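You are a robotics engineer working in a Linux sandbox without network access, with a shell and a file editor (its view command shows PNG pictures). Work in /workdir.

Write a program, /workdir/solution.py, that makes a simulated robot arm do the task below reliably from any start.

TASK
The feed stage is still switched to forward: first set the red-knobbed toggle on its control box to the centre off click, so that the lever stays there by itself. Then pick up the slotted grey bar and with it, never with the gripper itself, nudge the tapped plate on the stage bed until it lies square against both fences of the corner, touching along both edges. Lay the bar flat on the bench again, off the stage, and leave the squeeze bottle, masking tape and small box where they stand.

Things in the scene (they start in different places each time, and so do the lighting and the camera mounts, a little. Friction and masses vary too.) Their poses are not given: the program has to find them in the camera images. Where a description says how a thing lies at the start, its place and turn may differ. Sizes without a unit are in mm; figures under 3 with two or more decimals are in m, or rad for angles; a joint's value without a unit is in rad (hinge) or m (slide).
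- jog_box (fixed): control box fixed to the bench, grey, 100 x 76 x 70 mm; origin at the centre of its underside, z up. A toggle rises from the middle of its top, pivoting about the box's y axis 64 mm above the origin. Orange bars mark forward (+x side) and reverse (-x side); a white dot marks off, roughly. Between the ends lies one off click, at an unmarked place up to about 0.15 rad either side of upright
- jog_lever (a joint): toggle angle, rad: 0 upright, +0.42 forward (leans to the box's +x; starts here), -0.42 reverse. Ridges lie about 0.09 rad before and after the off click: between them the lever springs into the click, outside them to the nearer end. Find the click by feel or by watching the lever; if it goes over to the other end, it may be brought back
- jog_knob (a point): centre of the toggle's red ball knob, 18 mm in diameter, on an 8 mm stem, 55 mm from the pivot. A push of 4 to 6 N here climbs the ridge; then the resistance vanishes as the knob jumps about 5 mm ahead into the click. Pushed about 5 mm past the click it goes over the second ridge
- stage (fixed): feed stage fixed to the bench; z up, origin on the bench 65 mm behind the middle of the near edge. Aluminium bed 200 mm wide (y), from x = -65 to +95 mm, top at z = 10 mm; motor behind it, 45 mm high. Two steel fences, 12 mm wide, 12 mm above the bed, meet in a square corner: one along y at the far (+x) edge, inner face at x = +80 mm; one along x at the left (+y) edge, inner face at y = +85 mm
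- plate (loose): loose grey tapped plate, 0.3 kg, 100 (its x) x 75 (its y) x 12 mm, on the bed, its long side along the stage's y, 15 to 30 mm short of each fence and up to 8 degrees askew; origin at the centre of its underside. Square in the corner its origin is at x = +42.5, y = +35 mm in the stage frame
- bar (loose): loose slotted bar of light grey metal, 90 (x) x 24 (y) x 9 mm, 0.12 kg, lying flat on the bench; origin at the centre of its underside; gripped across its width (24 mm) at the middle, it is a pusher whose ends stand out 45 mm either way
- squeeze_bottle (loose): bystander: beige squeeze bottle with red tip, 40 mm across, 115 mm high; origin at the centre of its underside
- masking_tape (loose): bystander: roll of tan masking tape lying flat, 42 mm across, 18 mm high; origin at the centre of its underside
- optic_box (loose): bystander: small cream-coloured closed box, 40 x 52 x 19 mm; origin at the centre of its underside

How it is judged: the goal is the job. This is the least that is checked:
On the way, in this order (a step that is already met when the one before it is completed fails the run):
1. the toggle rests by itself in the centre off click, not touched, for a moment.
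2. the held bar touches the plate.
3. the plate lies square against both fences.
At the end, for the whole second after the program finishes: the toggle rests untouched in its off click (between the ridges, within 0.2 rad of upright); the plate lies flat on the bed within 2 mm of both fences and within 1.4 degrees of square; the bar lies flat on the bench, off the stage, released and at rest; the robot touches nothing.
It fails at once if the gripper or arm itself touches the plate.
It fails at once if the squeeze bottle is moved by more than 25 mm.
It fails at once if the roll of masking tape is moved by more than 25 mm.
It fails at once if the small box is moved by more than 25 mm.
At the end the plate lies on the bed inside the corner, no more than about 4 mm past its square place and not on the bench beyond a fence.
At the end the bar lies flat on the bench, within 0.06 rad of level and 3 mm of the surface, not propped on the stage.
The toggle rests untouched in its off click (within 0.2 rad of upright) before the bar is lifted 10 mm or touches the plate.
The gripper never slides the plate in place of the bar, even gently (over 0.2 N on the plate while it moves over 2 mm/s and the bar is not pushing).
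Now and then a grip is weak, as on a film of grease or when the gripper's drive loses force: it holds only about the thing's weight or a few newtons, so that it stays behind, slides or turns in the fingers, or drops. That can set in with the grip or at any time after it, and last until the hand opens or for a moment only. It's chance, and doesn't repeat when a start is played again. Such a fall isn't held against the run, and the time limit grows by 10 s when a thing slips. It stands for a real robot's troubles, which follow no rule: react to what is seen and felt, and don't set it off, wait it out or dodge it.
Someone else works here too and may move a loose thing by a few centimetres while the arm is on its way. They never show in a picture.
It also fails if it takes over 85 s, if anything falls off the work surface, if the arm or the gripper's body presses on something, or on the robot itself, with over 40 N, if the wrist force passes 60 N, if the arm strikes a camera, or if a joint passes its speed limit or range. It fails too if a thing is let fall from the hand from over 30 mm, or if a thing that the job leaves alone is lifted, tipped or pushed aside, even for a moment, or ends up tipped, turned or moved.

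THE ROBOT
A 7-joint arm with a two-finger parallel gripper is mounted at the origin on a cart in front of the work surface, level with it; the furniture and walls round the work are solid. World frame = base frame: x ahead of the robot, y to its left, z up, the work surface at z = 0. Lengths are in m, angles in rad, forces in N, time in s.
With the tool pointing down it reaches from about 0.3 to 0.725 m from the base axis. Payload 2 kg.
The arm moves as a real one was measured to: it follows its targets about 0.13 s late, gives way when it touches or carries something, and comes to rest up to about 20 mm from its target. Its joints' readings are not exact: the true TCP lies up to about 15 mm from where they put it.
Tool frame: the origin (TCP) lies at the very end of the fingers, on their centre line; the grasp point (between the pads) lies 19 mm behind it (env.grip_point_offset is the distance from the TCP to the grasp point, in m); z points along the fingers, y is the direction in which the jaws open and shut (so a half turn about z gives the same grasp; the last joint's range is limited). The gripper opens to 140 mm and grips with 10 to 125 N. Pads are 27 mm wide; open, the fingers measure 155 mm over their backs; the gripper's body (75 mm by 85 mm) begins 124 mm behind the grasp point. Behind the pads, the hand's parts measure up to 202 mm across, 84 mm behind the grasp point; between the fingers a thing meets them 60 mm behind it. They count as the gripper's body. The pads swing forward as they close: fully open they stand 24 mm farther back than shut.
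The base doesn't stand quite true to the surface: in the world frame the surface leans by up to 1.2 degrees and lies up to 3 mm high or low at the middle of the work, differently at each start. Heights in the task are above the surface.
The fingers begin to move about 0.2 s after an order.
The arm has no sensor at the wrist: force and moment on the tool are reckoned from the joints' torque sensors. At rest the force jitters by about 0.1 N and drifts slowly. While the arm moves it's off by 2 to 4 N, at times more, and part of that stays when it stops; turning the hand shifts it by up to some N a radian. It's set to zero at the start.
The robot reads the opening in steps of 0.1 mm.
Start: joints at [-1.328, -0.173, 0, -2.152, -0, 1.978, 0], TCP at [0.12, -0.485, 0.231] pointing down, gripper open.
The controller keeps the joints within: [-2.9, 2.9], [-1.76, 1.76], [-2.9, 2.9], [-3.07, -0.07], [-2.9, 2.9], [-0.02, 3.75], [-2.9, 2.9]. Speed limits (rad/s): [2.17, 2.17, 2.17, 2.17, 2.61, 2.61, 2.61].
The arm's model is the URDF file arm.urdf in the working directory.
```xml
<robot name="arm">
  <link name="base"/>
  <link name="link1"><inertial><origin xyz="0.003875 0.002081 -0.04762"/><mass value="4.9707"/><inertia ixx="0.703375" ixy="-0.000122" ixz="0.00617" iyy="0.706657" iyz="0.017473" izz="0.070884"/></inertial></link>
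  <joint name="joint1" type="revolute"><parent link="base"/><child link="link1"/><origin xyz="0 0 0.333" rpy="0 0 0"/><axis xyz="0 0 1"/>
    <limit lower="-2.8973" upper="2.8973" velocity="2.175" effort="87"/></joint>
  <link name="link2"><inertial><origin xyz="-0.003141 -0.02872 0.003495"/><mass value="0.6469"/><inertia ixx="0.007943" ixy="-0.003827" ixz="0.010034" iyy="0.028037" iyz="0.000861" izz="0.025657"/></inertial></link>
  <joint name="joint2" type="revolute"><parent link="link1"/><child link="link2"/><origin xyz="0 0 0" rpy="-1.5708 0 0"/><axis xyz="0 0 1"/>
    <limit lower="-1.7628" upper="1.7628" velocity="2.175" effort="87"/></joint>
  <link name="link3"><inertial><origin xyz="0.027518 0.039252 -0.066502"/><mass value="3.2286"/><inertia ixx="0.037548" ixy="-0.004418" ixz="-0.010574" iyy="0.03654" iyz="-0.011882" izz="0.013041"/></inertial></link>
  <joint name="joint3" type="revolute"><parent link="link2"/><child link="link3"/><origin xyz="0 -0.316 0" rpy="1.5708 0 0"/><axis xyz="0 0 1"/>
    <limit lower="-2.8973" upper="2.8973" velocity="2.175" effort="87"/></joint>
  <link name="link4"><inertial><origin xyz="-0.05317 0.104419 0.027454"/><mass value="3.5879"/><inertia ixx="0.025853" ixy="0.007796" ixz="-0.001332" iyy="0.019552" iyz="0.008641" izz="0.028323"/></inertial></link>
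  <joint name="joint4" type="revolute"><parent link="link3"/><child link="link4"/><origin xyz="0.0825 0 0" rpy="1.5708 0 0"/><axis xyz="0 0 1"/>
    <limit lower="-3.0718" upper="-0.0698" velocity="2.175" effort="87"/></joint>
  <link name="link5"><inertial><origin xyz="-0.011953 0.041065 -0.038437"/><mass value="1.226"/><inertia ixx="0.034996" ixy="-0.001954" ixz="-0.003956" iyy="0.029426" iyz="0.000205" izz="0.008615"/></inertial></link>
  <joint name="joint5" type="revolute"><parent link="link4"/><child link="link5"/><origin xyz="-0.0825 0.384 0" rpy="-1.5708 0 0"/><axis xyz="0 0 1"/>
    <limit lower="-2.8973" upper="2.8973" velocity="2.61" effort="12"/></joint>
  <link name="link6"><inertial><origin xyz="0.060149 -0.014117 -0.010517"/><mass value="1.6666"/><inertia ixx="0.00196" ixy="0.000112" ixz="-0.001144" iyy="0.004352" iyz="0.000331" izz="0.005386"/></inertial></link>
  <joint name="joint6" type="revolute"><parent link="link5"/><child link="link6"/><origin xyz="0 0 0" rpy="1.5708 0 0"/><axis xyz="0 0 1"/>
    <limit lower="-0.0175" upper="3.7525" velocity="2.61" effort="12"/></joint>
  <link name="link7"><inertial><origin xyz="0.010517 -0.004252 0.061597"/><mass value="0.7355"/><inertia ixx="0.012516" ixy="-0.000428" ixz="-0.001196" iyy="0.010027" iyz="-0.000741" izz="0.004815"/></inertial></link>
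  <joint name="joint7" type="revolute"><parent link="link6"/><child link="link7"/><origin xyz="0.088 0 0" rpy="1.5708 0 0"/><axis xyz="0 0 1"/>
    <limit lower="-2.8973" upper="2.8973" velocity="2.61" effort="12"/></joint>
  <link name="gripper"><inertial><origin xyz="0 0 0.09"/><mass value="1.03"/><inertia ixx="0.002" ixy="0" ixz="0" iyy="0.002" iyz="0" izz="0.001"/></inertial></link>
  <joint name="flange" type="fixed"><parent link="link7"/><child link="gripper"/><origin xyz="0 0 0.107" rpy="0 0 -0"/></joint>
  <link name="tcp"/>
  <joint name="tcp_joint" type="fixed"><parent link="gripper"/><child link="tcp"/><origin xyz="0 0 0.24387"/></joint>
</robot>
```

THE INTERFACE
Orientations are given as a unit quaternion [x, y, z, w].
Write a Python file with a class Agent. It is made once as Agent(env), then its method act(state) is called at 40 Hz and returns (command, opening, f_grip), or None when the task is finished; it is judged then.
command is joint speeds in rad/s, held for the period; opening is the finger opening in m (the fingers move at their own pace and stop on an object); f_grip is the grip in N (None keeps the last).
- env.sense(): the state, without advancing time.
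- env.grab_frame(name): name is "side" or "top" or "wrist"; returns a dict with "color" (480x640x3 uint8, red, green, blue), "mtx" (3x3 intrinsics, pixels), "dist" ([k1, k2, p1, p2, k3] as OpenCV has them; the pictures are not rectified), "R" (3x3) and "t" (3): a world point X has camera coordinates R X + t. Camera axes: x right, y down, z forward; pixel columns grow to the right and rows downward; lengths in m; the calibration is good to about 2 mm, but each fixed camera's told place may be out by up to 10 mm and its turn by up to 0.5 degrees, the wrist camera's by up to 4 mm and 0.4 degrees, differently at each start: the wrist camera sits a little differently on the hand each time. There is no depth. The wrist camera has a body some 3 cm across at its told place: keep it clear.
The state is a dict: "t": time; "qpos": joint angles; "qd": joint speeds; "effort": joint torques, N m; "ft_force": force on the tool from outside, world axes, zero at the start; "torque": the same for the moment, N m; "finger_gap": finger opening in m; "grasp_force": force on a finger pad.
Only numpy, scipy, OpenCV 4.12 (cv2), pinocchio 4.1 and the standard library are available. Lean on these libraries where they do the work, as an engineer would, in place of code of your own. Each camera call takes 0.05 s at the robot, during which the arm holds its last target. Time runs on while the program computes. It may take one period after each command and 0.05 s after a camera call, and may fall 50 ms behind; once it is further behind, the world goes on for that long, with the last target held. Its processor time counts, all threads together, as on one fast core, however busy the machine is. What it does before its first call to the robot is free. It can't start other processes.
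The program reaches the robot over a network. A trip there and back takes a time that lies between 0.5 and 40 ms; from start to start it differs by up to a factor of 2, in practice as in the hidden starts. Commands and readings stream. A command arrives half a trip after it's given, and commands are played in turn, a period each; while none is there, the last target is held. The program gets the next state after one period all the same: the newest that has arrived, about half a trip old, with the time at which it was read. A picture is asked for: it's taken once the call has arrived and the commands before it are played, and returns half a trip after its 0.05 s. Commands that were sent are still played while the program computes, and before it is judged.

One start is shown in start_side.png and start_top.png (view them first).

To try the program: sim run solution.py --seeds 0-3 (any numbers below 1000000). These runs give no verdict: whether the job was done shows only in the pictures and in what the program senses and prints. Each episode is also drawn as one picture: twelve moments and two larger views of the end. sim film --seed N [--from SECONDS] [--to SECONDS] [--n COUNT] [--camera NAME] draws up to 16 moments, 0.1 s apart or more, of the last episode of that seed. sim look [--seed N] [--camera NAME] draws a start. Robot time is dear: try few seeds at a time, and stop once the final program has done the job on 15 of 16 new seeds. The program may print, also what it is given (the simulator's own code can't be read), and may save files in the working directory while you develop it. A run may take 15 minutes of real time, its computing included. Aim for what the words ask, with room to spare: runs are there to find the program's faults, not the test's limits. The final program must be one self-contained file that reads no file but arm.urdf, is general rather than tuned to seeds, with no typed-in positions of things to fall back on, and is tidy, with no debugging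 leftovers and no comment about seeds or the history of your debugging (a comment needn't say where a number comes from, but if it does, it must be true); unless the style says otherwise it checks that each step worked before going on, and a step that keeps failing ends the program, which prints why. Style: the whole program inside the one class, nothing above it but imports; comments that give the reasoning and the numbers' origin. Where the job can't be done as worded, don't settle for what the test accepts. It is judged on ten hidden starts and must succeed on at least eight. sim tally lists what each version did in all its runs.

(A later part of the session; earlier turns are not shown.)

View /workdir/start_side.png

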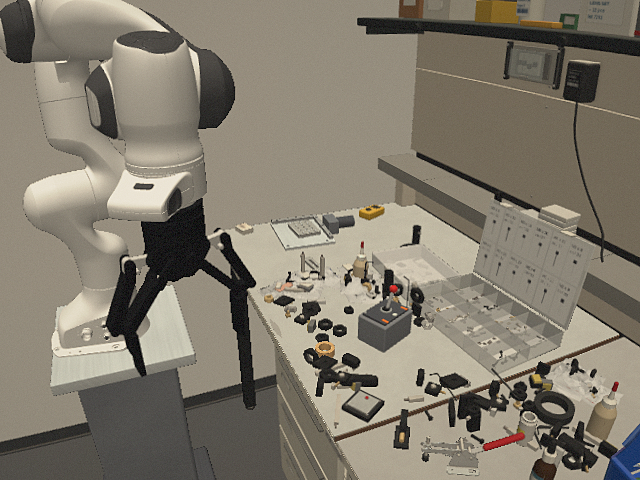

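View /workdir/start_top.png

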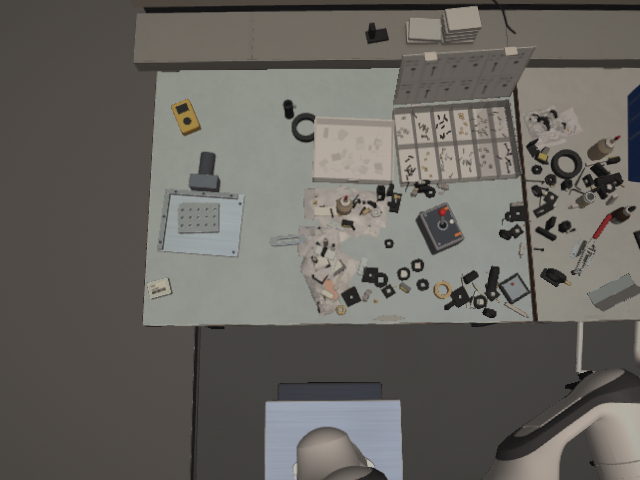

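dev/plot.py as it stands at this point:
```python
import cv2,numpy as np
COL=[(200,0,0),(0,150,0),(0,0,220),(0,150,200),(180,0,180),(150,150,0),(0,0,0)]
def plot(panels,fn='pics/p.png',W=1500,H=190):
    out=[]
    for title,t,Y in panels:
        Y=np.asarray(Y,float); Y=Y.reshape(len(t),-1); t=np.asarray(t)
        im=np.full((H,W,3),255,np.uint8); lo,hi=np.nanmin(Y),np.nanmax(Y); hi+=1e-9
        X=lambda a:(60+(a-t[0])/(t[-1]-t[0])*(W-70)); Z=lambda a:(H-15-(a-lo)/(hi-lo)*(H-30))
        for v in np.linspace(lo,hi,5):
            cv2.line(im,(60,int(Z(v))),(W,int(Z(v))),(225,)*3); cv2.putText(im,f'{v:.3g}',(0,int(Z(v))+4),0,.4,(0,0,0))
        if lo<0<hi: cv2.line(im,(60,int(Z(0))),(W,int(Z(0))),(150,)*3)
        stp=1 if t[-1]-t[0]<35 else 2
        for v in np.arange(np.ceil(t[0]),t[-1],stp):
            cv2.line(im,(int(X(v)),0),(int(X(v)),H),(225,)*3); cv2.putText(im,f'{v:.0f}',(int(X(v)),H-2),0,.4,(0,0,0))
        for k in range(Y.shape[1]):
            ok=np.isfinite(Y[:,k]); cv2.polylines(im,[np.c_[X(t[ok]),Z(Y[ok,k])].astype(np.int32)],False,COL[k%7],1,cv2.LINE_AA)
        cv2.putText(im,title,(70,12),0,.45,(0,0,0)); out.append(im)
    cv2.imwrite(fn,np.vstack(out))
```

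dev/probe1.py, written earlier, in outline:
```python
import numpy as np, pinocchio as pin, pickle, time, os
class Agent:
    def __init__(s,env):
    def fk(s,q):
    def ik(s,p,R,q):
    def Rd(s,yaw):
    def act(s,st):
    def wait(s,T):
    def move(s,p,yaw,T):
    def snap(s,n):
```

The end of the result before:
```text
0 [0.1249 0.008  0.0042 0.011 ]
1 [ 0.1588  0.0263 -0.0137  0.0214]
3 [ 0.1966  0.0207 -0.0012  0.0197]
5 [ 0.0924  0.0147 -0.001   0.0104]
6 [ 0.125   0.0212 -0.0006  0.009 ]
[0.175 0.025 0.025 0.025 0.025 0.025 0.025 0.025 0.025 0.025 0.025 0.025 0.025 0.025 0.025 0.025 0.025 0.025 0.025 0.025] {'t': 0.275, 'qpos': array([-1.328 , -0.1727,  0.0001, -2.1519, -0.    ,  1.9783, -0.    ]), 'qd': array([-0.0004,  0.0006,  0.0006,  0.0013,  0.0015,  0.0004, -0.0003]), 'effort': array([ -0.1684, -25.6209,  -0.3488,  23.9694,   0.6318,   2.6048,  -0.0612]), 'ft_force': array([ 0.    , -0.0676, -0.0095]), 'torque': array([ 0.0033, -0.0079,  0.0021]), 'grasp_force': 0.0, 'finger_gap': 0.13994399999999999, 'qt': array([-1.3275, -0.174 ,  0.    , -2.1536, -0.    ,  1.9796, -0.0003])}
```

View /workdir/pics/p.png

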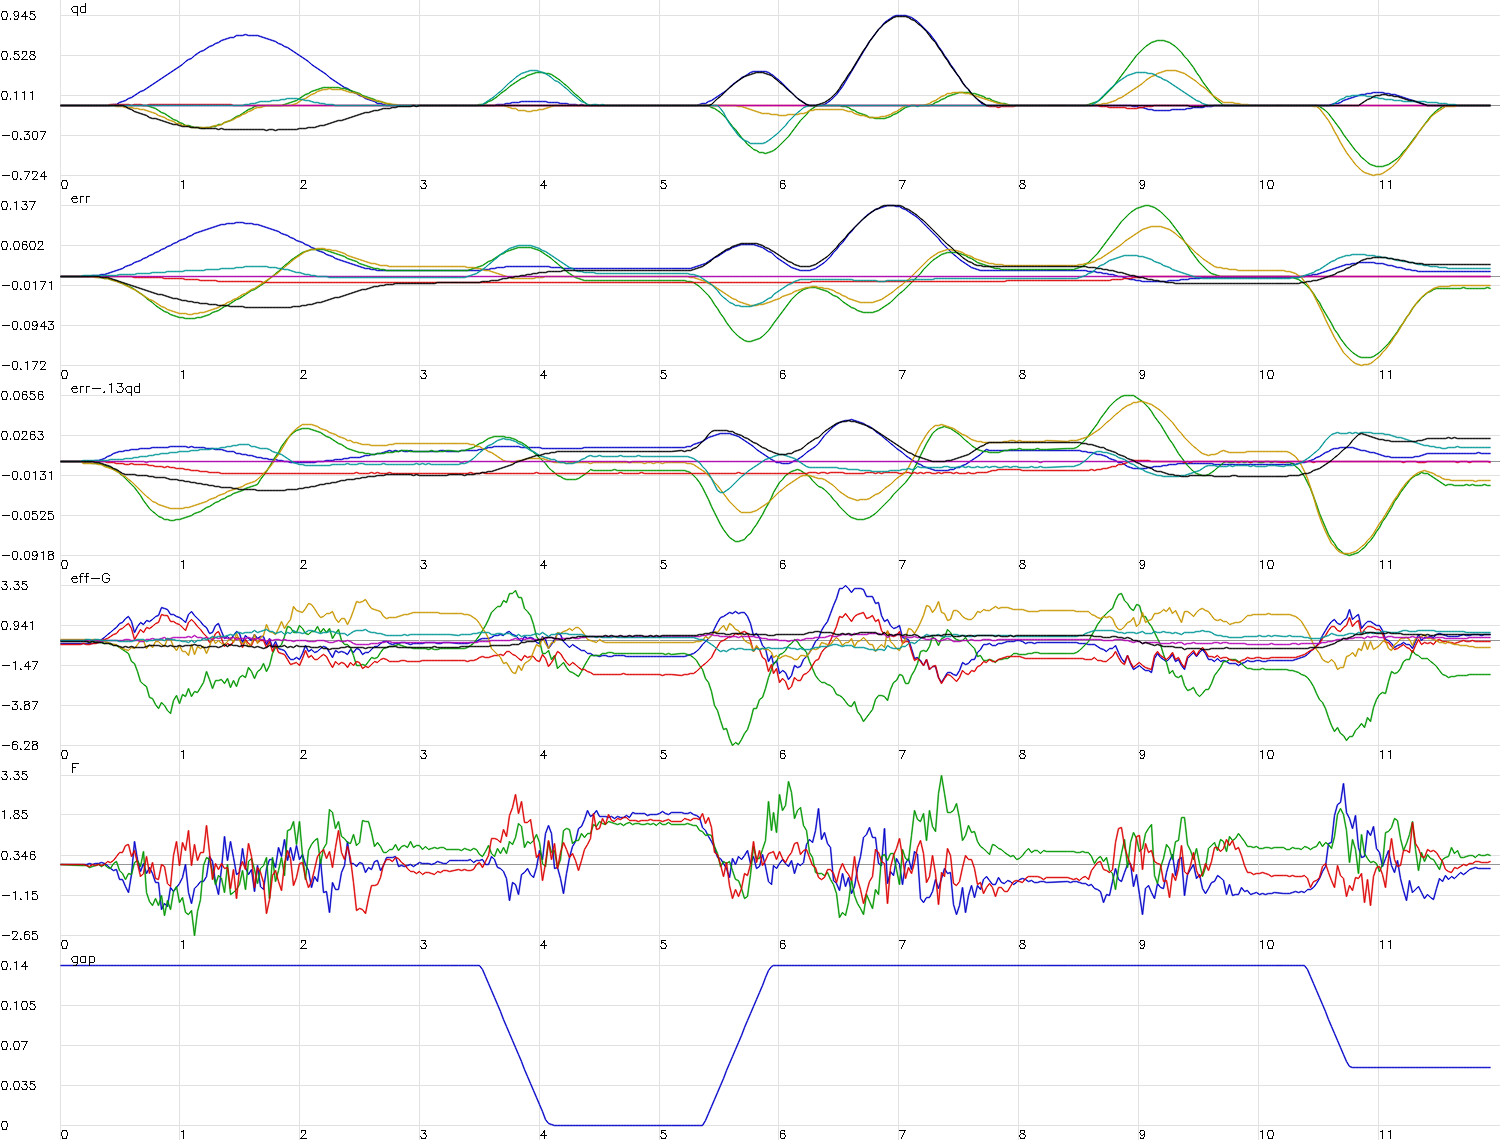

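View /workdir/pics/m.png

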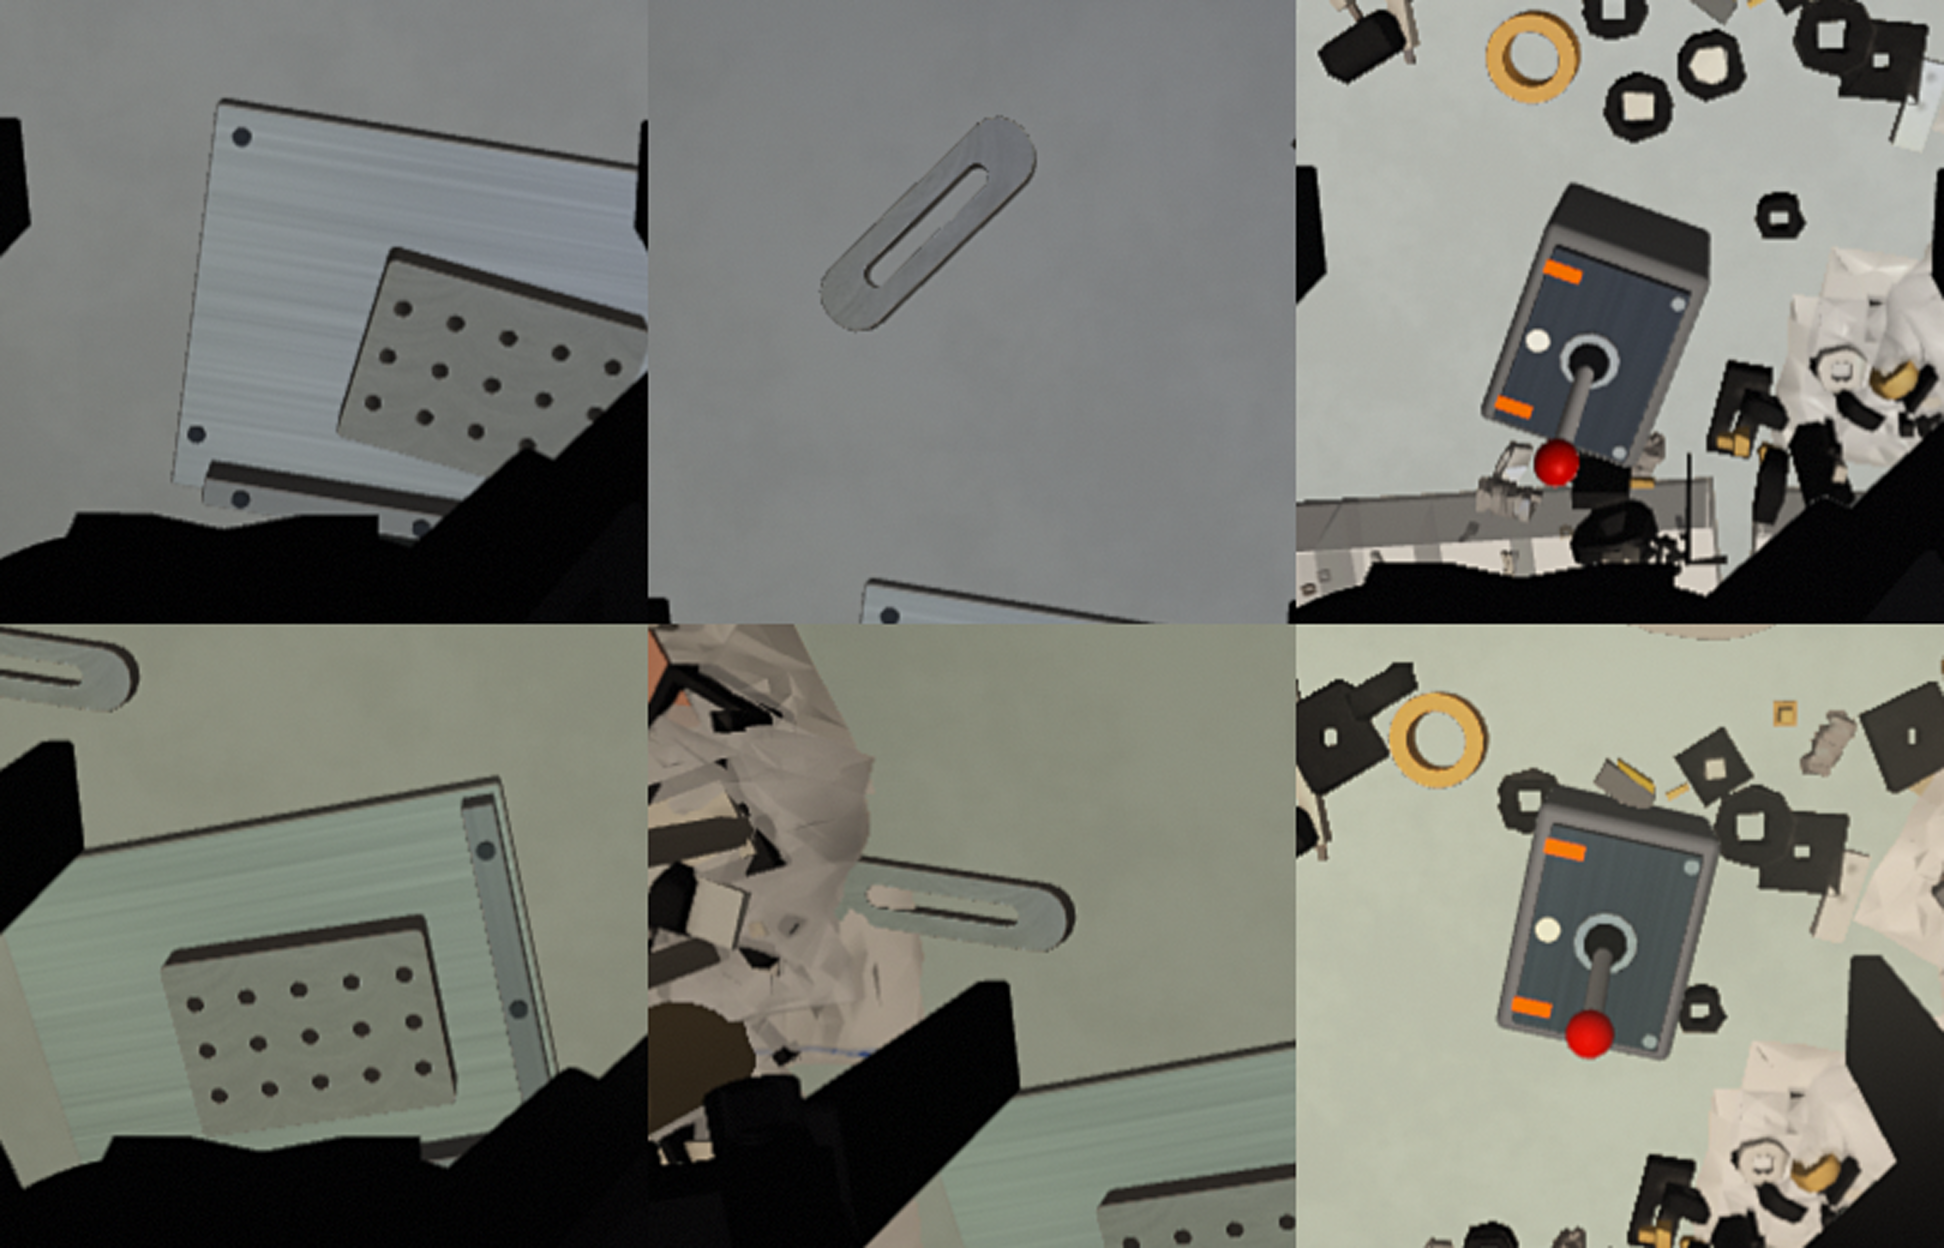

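```bash
cd /workdir; cat > dev/a2.py <<'E'
import pickle,numpy as np,sys,cv2,pinocchio as pin
from scipy.optimize import least_squares
sys.path.insert(0,'dev'); from plot import plot
np.set_printoptions(precision=3,suppress=True,linewidth=150)
log,fr=pickle.load(open('dev/data/p1_1799224816_1017.pkl','rb'))
g=lambda k:np.array([l[k] for l in log])
t,q,qt,qd,e=g('t'),g('qpos'),g('qt'),g('qd'),g('effort')
m=pin.buildModelFromUrdf('arm.urdf'); d=m.createData()
qdd=np.gradient(qd,t,axis=0)
dyn=np.array([pin.rnea(m,d,a,b,c).copy()-pin.computeGeneralizedGravity(m,d,a) for a,b,c in zip(q,qd,qdd)])
J=np.array([pin.computeFrameJacobian(m,d,a,m.getFrameId('gripper'),pin.LOCAL_WORLD_ALIGNED).copy() for a in q])
def tau(kx,dl):
    E=np.array([np.interp(t-dl,t,qt[:,j]) for j in range(7)]).T-q
    K=np.einsum('nij,i,nik->njk',J,np.array([kx]*3+[15]*3),J)+np.diag([40,30,50,25,35,25,10])
    D=np.einsum('nij,i,nik->njk',J,np.array([37]*3+[2]*3),J)+np.diag([4,6,5,5,3,2,1])
    return np.einsum('njk,nk->nj',K,E)-np.einsum('njk,nk->nj',D,qd)-dyn
for kx in [400,750]:
  for dl in [0,.02,.03,.04,.05,.06]:
    T=tau(kx,dl); r=[];P=[]
    for j in [0,1,3,5,6]:
        A=np.c_[qd[:,j],np.sign(qd[:,j]),np.ones(len(t)),qdd[:,j]]; ok=abs(qd[:,j])>0.02
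        x=np.linalg.lstsq(A[ok],T[ok,j],rcond=None)[0]; r.append(np.std(A[ok]@x-T[ok,j])); P.append(x)
    print(kx,dl,np.array(r),np.array(P).T[:2].ravel())
plot([('qd',t,qd),('t400',t,tau(400,.03)),('t750',t,tau(750,.05))],H=300)
E
python dev/a2.py
```

View /workdir/pics/p.png

```text
400 0 [0.166 0.194 0.155 0.053 0.064] [3.28  0.985 1.386 0.71  0.247 0.765 1.551 0.856 0.495 0.459]
400 0.02 [0.213 0.094 0.075 0.03  0.007] [0.889 0.032 0.699 0.26  0.004 0.71  1.466 0.858 0.513 0.384]
400 0.03 [0.263 0.125 0.117 0.049 0.04 ] [-0.318 -0.468  0.342  0.029 -0.119  0.684  1.426  0.861  0.522  0.347]
400 0.04 [0.318 0.189 0.184 0.074 0.074] [-1.539 -0.991 -0.028 -0.207 -0.244  0.658  1.389  0.864  0.532  0.31 ]
400 0.05 [0.376 0.263 0.258 0.1   0.108] [-2.759 -1.513 -0.399 -0.444 -0.369  0.632  1.353  0.867  0.541  0.272]
400 0.06 [0.433 0.339 0.335 0.128 0.141] [-3.998 -2.079 -0.794 -0.689 -0.495  0.607  1.321  0.873  0.552  0.235]
750 0 [0.403 1.229 1.145 0.629 0.064] [11.638  6.564  4.536  1.87   0.247  1.393  2.169  1.118  0.313  0.459]
750 0.02 [0.438 0.957 0.878 0.529 0.007] [7.952 5.11  3.571 1.387 0.004 1.298 2.039 1.133 0.35  0.384]
750 0.03 [0.479 0.827 0.744 0.479 0.04 ] [ 6.09   4.346  3.069  1.14  -0.119  1.252  1.979  1.143  0.37   0.347]
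750 0.04 [0.528 0.702 0.609 0.43  0.074] [ 4.208  3.547  2.548  0.888 -0.244  1.207  1.924  1.154  0.39   0.31 ]
750 0.05 [0.585 0.588 0.478 0.382 0.108] [ 2.326  2.747  2.027  0.635 -0.369  1.161  1.869  1.166  0.41   0.272]
750 0.06 [0.642 0.486 0.351 0.334 0.141] [ 0.414  1.881  1.469  0.374 -0.495  1.117  1.823  1.181  0.431  0.235]
```

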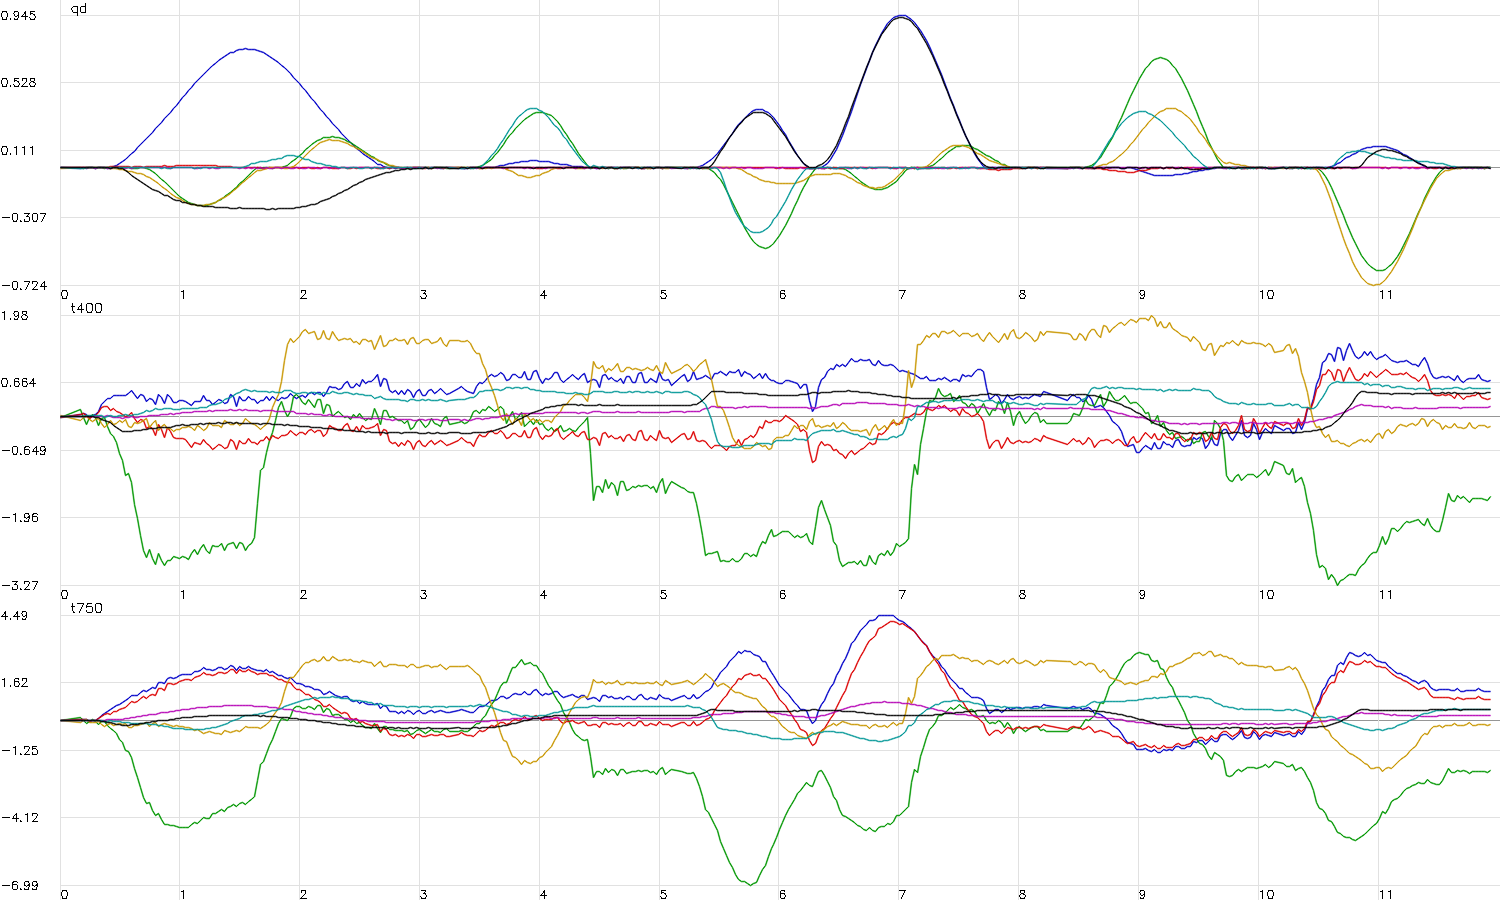

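```bash
cd /workdir; mkdir -p dev/looks; for s in $(seq 7 46); do f=$(sim look --seed $s --camera top | awk '{print $2}'); mv $f dev/looks/top_$s.png; done; python -c "
import cv2,numpy as np
for k in range(2):
  im=[cv2.imread(f'dev/looks/top_{i}.png')[100:340,110:500] for i in range(7+20*k,27+20*k)]
  for i,a in enumerate(im): a[:]=np.clip(a*1.4,0,255); cv2.putText(a,str(7+20*k+i),(0,15),0,.6,(0,255,255),2)
  cv2.imwrite(f'pics/m{k}.png',np.vstack([np.hstack(im[i:i+4]) for i in range(0,20,4)]))"
```

View /workdir/pics/m0.png

View /workdir/pics/m1.png

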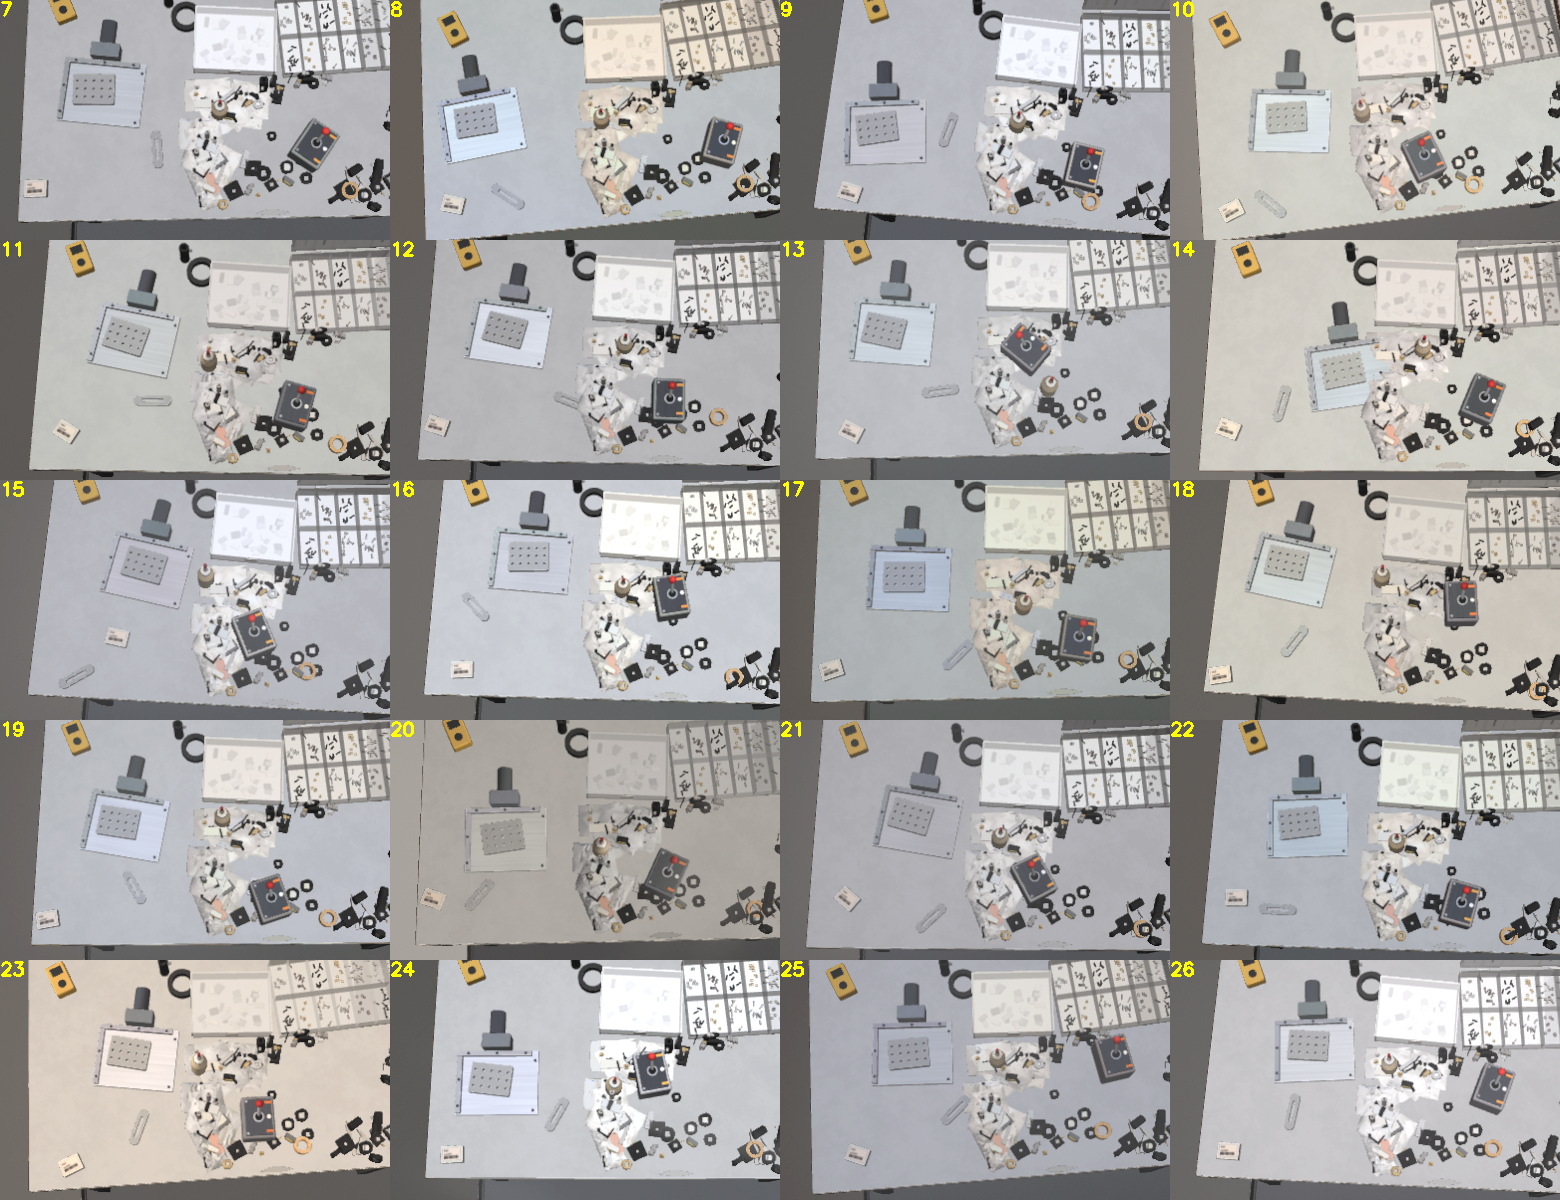

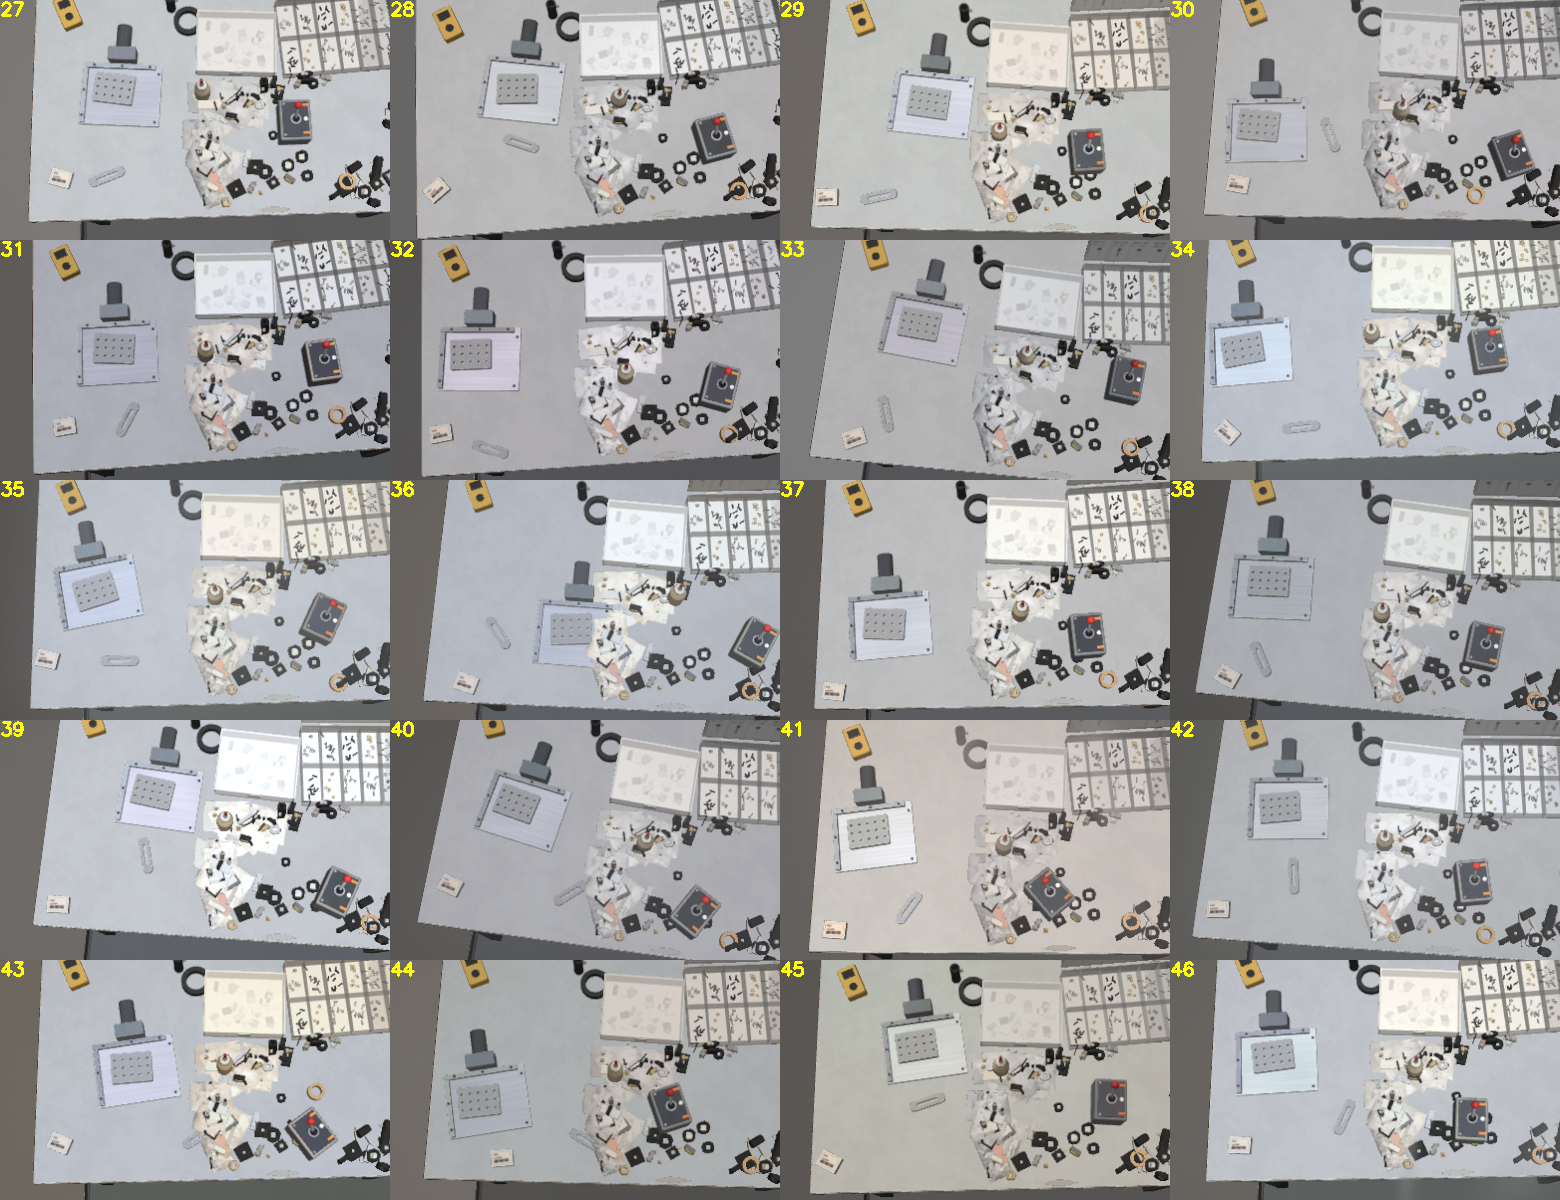

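```bash
cd /workdir; cat > dev/armsim.py <<'E'
import numpy as np, pinocchio as pin
class Arm:
    def __init__(s,q,delay=0.02,ext=None):
        s.m=pin.buildModelFromUrdf('arm.urdf'); s.d=s.m.createData(); s.q=np.array(q,float); s.v=np.zeros(7); s.t=0
        s.T=[0]; s.Q=[s.q.copy()]; s.delay=delay; s.ext=ext; s.F=np.zeros(3); s.tf=np.zeros(7)
        s.fc=np.array([.7,1.45,.7,.86,.45,.52,.38]); s.g=s.m.getFrameId('gripper'); s.f=s.m.getFrameId('tcp')
    def step(s,v):
        s.T.append(s.t+0.025); s.Q.append(s.Q[-1]+v*0.025); s.T=s.T[-8:]; s.Q=s.Q[-8:]; Q=np.array(s.Q); h=0.0025
        for i in range(10):
            qt=np.array([np.interp(s.t-s.delay+0.0125,s.T,Q[:,j]) for j in range(7)])
            J=pin.computeFrameJacobian(s.m,s.d,s.q,s.g,pin.LOCAL_WORLD_ALIGNED).copy()
            K=J.T@np.diag([400]*3+[15]*3)@J+np.diag([40,30,50,25,35,25,10]); D=J.T@np.diag([37]*3+[2]*3)@J+np.diag([4,6,5,5,3,2,1])+np.diag([.9,.1,.5,.7,.3,.26,0])
            M=pin.crba(s.m,s.d,s.q).copy(); M=np.triu(M)+np.triu(M,1).T+np.eye(7)*0.1
            tau=K@(qt-s.q)+np.array([0,1.2,0,-.6,0,0,0])
            if s.ext:
                Jt=pin.computeFrameJacobian(s.m,s.d,s.q,s.f,pin.LOCAL_WORLD_ALIGNED)[:3].copy(); pin.framesForwardKinematics(s.m,s.d,s.q)
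                s.F=s.ext(s.d.oMf[s.f].translation.copy(),Jt@s.v,h); tau=tau+Jt.T@s.F
            A=np.linalg.inv(M+h*D); v0=A@(M@s.v+h*tau); A=A*h; f=s.tf
            for it in range(6):
                for j in range(7): f[j]=min(max(f[j]-(v0[j]+A[j]@f)/A[j,j],-s.fc[j]),s.fc[j])
            s.v=v0+A@f; s.q=s.q+h*s.v; s.t+=h
        return s.state()
    def state(s): return dict(t=s.t,qpos=s.q+np.random.randn(7)*2e-5,qd=s.v+np.random.randn(7)*1e-3,ft_force=s.F.copy())
E
cat > dev/tune.py <<'E'
import sys; sys.path.insert(0,'dev')
import numpy as np, pinocchio as pin
from armsim import Arm
from probe1 import Agent as P
from plot import plot
from collections import deque
class E: grip_point_offset=0
a=P(E()); m,d=a.m,a.d
def mats(q):
    J=pin.computeFrameJacobian(m,d,q,m.getFrameId('gripper'),pin.LOCAL_WORLD_ALIGNED)
    return J.T@np.diag([400]*3+[15]*3)@J+np.diag([40,30,50,25,35,25,10]), J.T@np.diag([37]*3+[2]*3)@J+np.diag([4,6,5,5,3,2,1])
q0=a.ik(np.array([.45,-.2,.2]),a.Rd(0),np.array([0,0,0,-2.1,0,2,0.]))
def traj():
    q=q0; p0=np.array([.45,-.2,.2]); y0=0; out=[]
    for p,y,T,W in [([.45,-.2,.2],0,.1,.5),([.5,.25,.15],1.5,1.5,1),([.5,.25,.03],1.5,1,1),([.505,.247,.03],1.52,.4,1),([.5,.28,.03],1.52,2,1),([.45,.28,.06],-1.5,2.4,1)]:
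        n=int(T/.025); p=np.array(p)
        for i in range(1,n+1):
            u=i/n; u=u**3*(10-15*u+6*u*u); q=a.ik(p0+(p-p0)*u,a.Rd(y0+(y-y0)*u),q); out.append(q)
        out+=[q]*int(W/.025); p0,y0=p,y
    return np.array(out)
Q=traj(); FC=np.array([.7,1.45,.7,.86,.45,.52,.38])
def run(kp,ki,ff,delay,mff=1):
    arm=Arm(q0,delay); st=arm.state(); qt=q0.copy(); I=np.zeros(7); H=deque([q0]*4,4); L=[]
    for q in Q:
        H.append(q); v=(H[-1]-H[-2])/.025; acc=(H[-1]-2*H[-2]+H[-3])/.025**2; e=H[-3]-st['qpos']
        K,D=mats(q); M=pin.crba(m,d,q); M=np.triu(M)+np.triu(M,1).T
        I=np.clip(I+ki*.025*(K@e),-4,4)
        new=q+kp*e+np.linalg.solve(K,D@v+mff*M@acc+ff*FC*np.tanh(v/.01)+I)
        st=arm.step((new-qt)/.025); qt=new
        p,R=a.fk(arm.q); pd,Rd=a.fk(H[-2]); L.append(np.r_[(p-pd)*1e3,pin.log3(R@Rd.T)*100])
    return np.array(L)
t=np.arange(len(Q))*.025
plot([(str(c),t,run(*c)) for c in [(0,3,0,.02),(1,4,0.8,.02),(1,6,0.8,.02),(1,6,.8,.055),(1,6,.4,.035),(1.5,8,.8,.055)]])
E
time python dev/tune.py
```

View /workdir/pics/p.png

```text
['grip_point_offset'] 0

real	0m4.118s
user	0m4.218s
sys	0m0.076s
```

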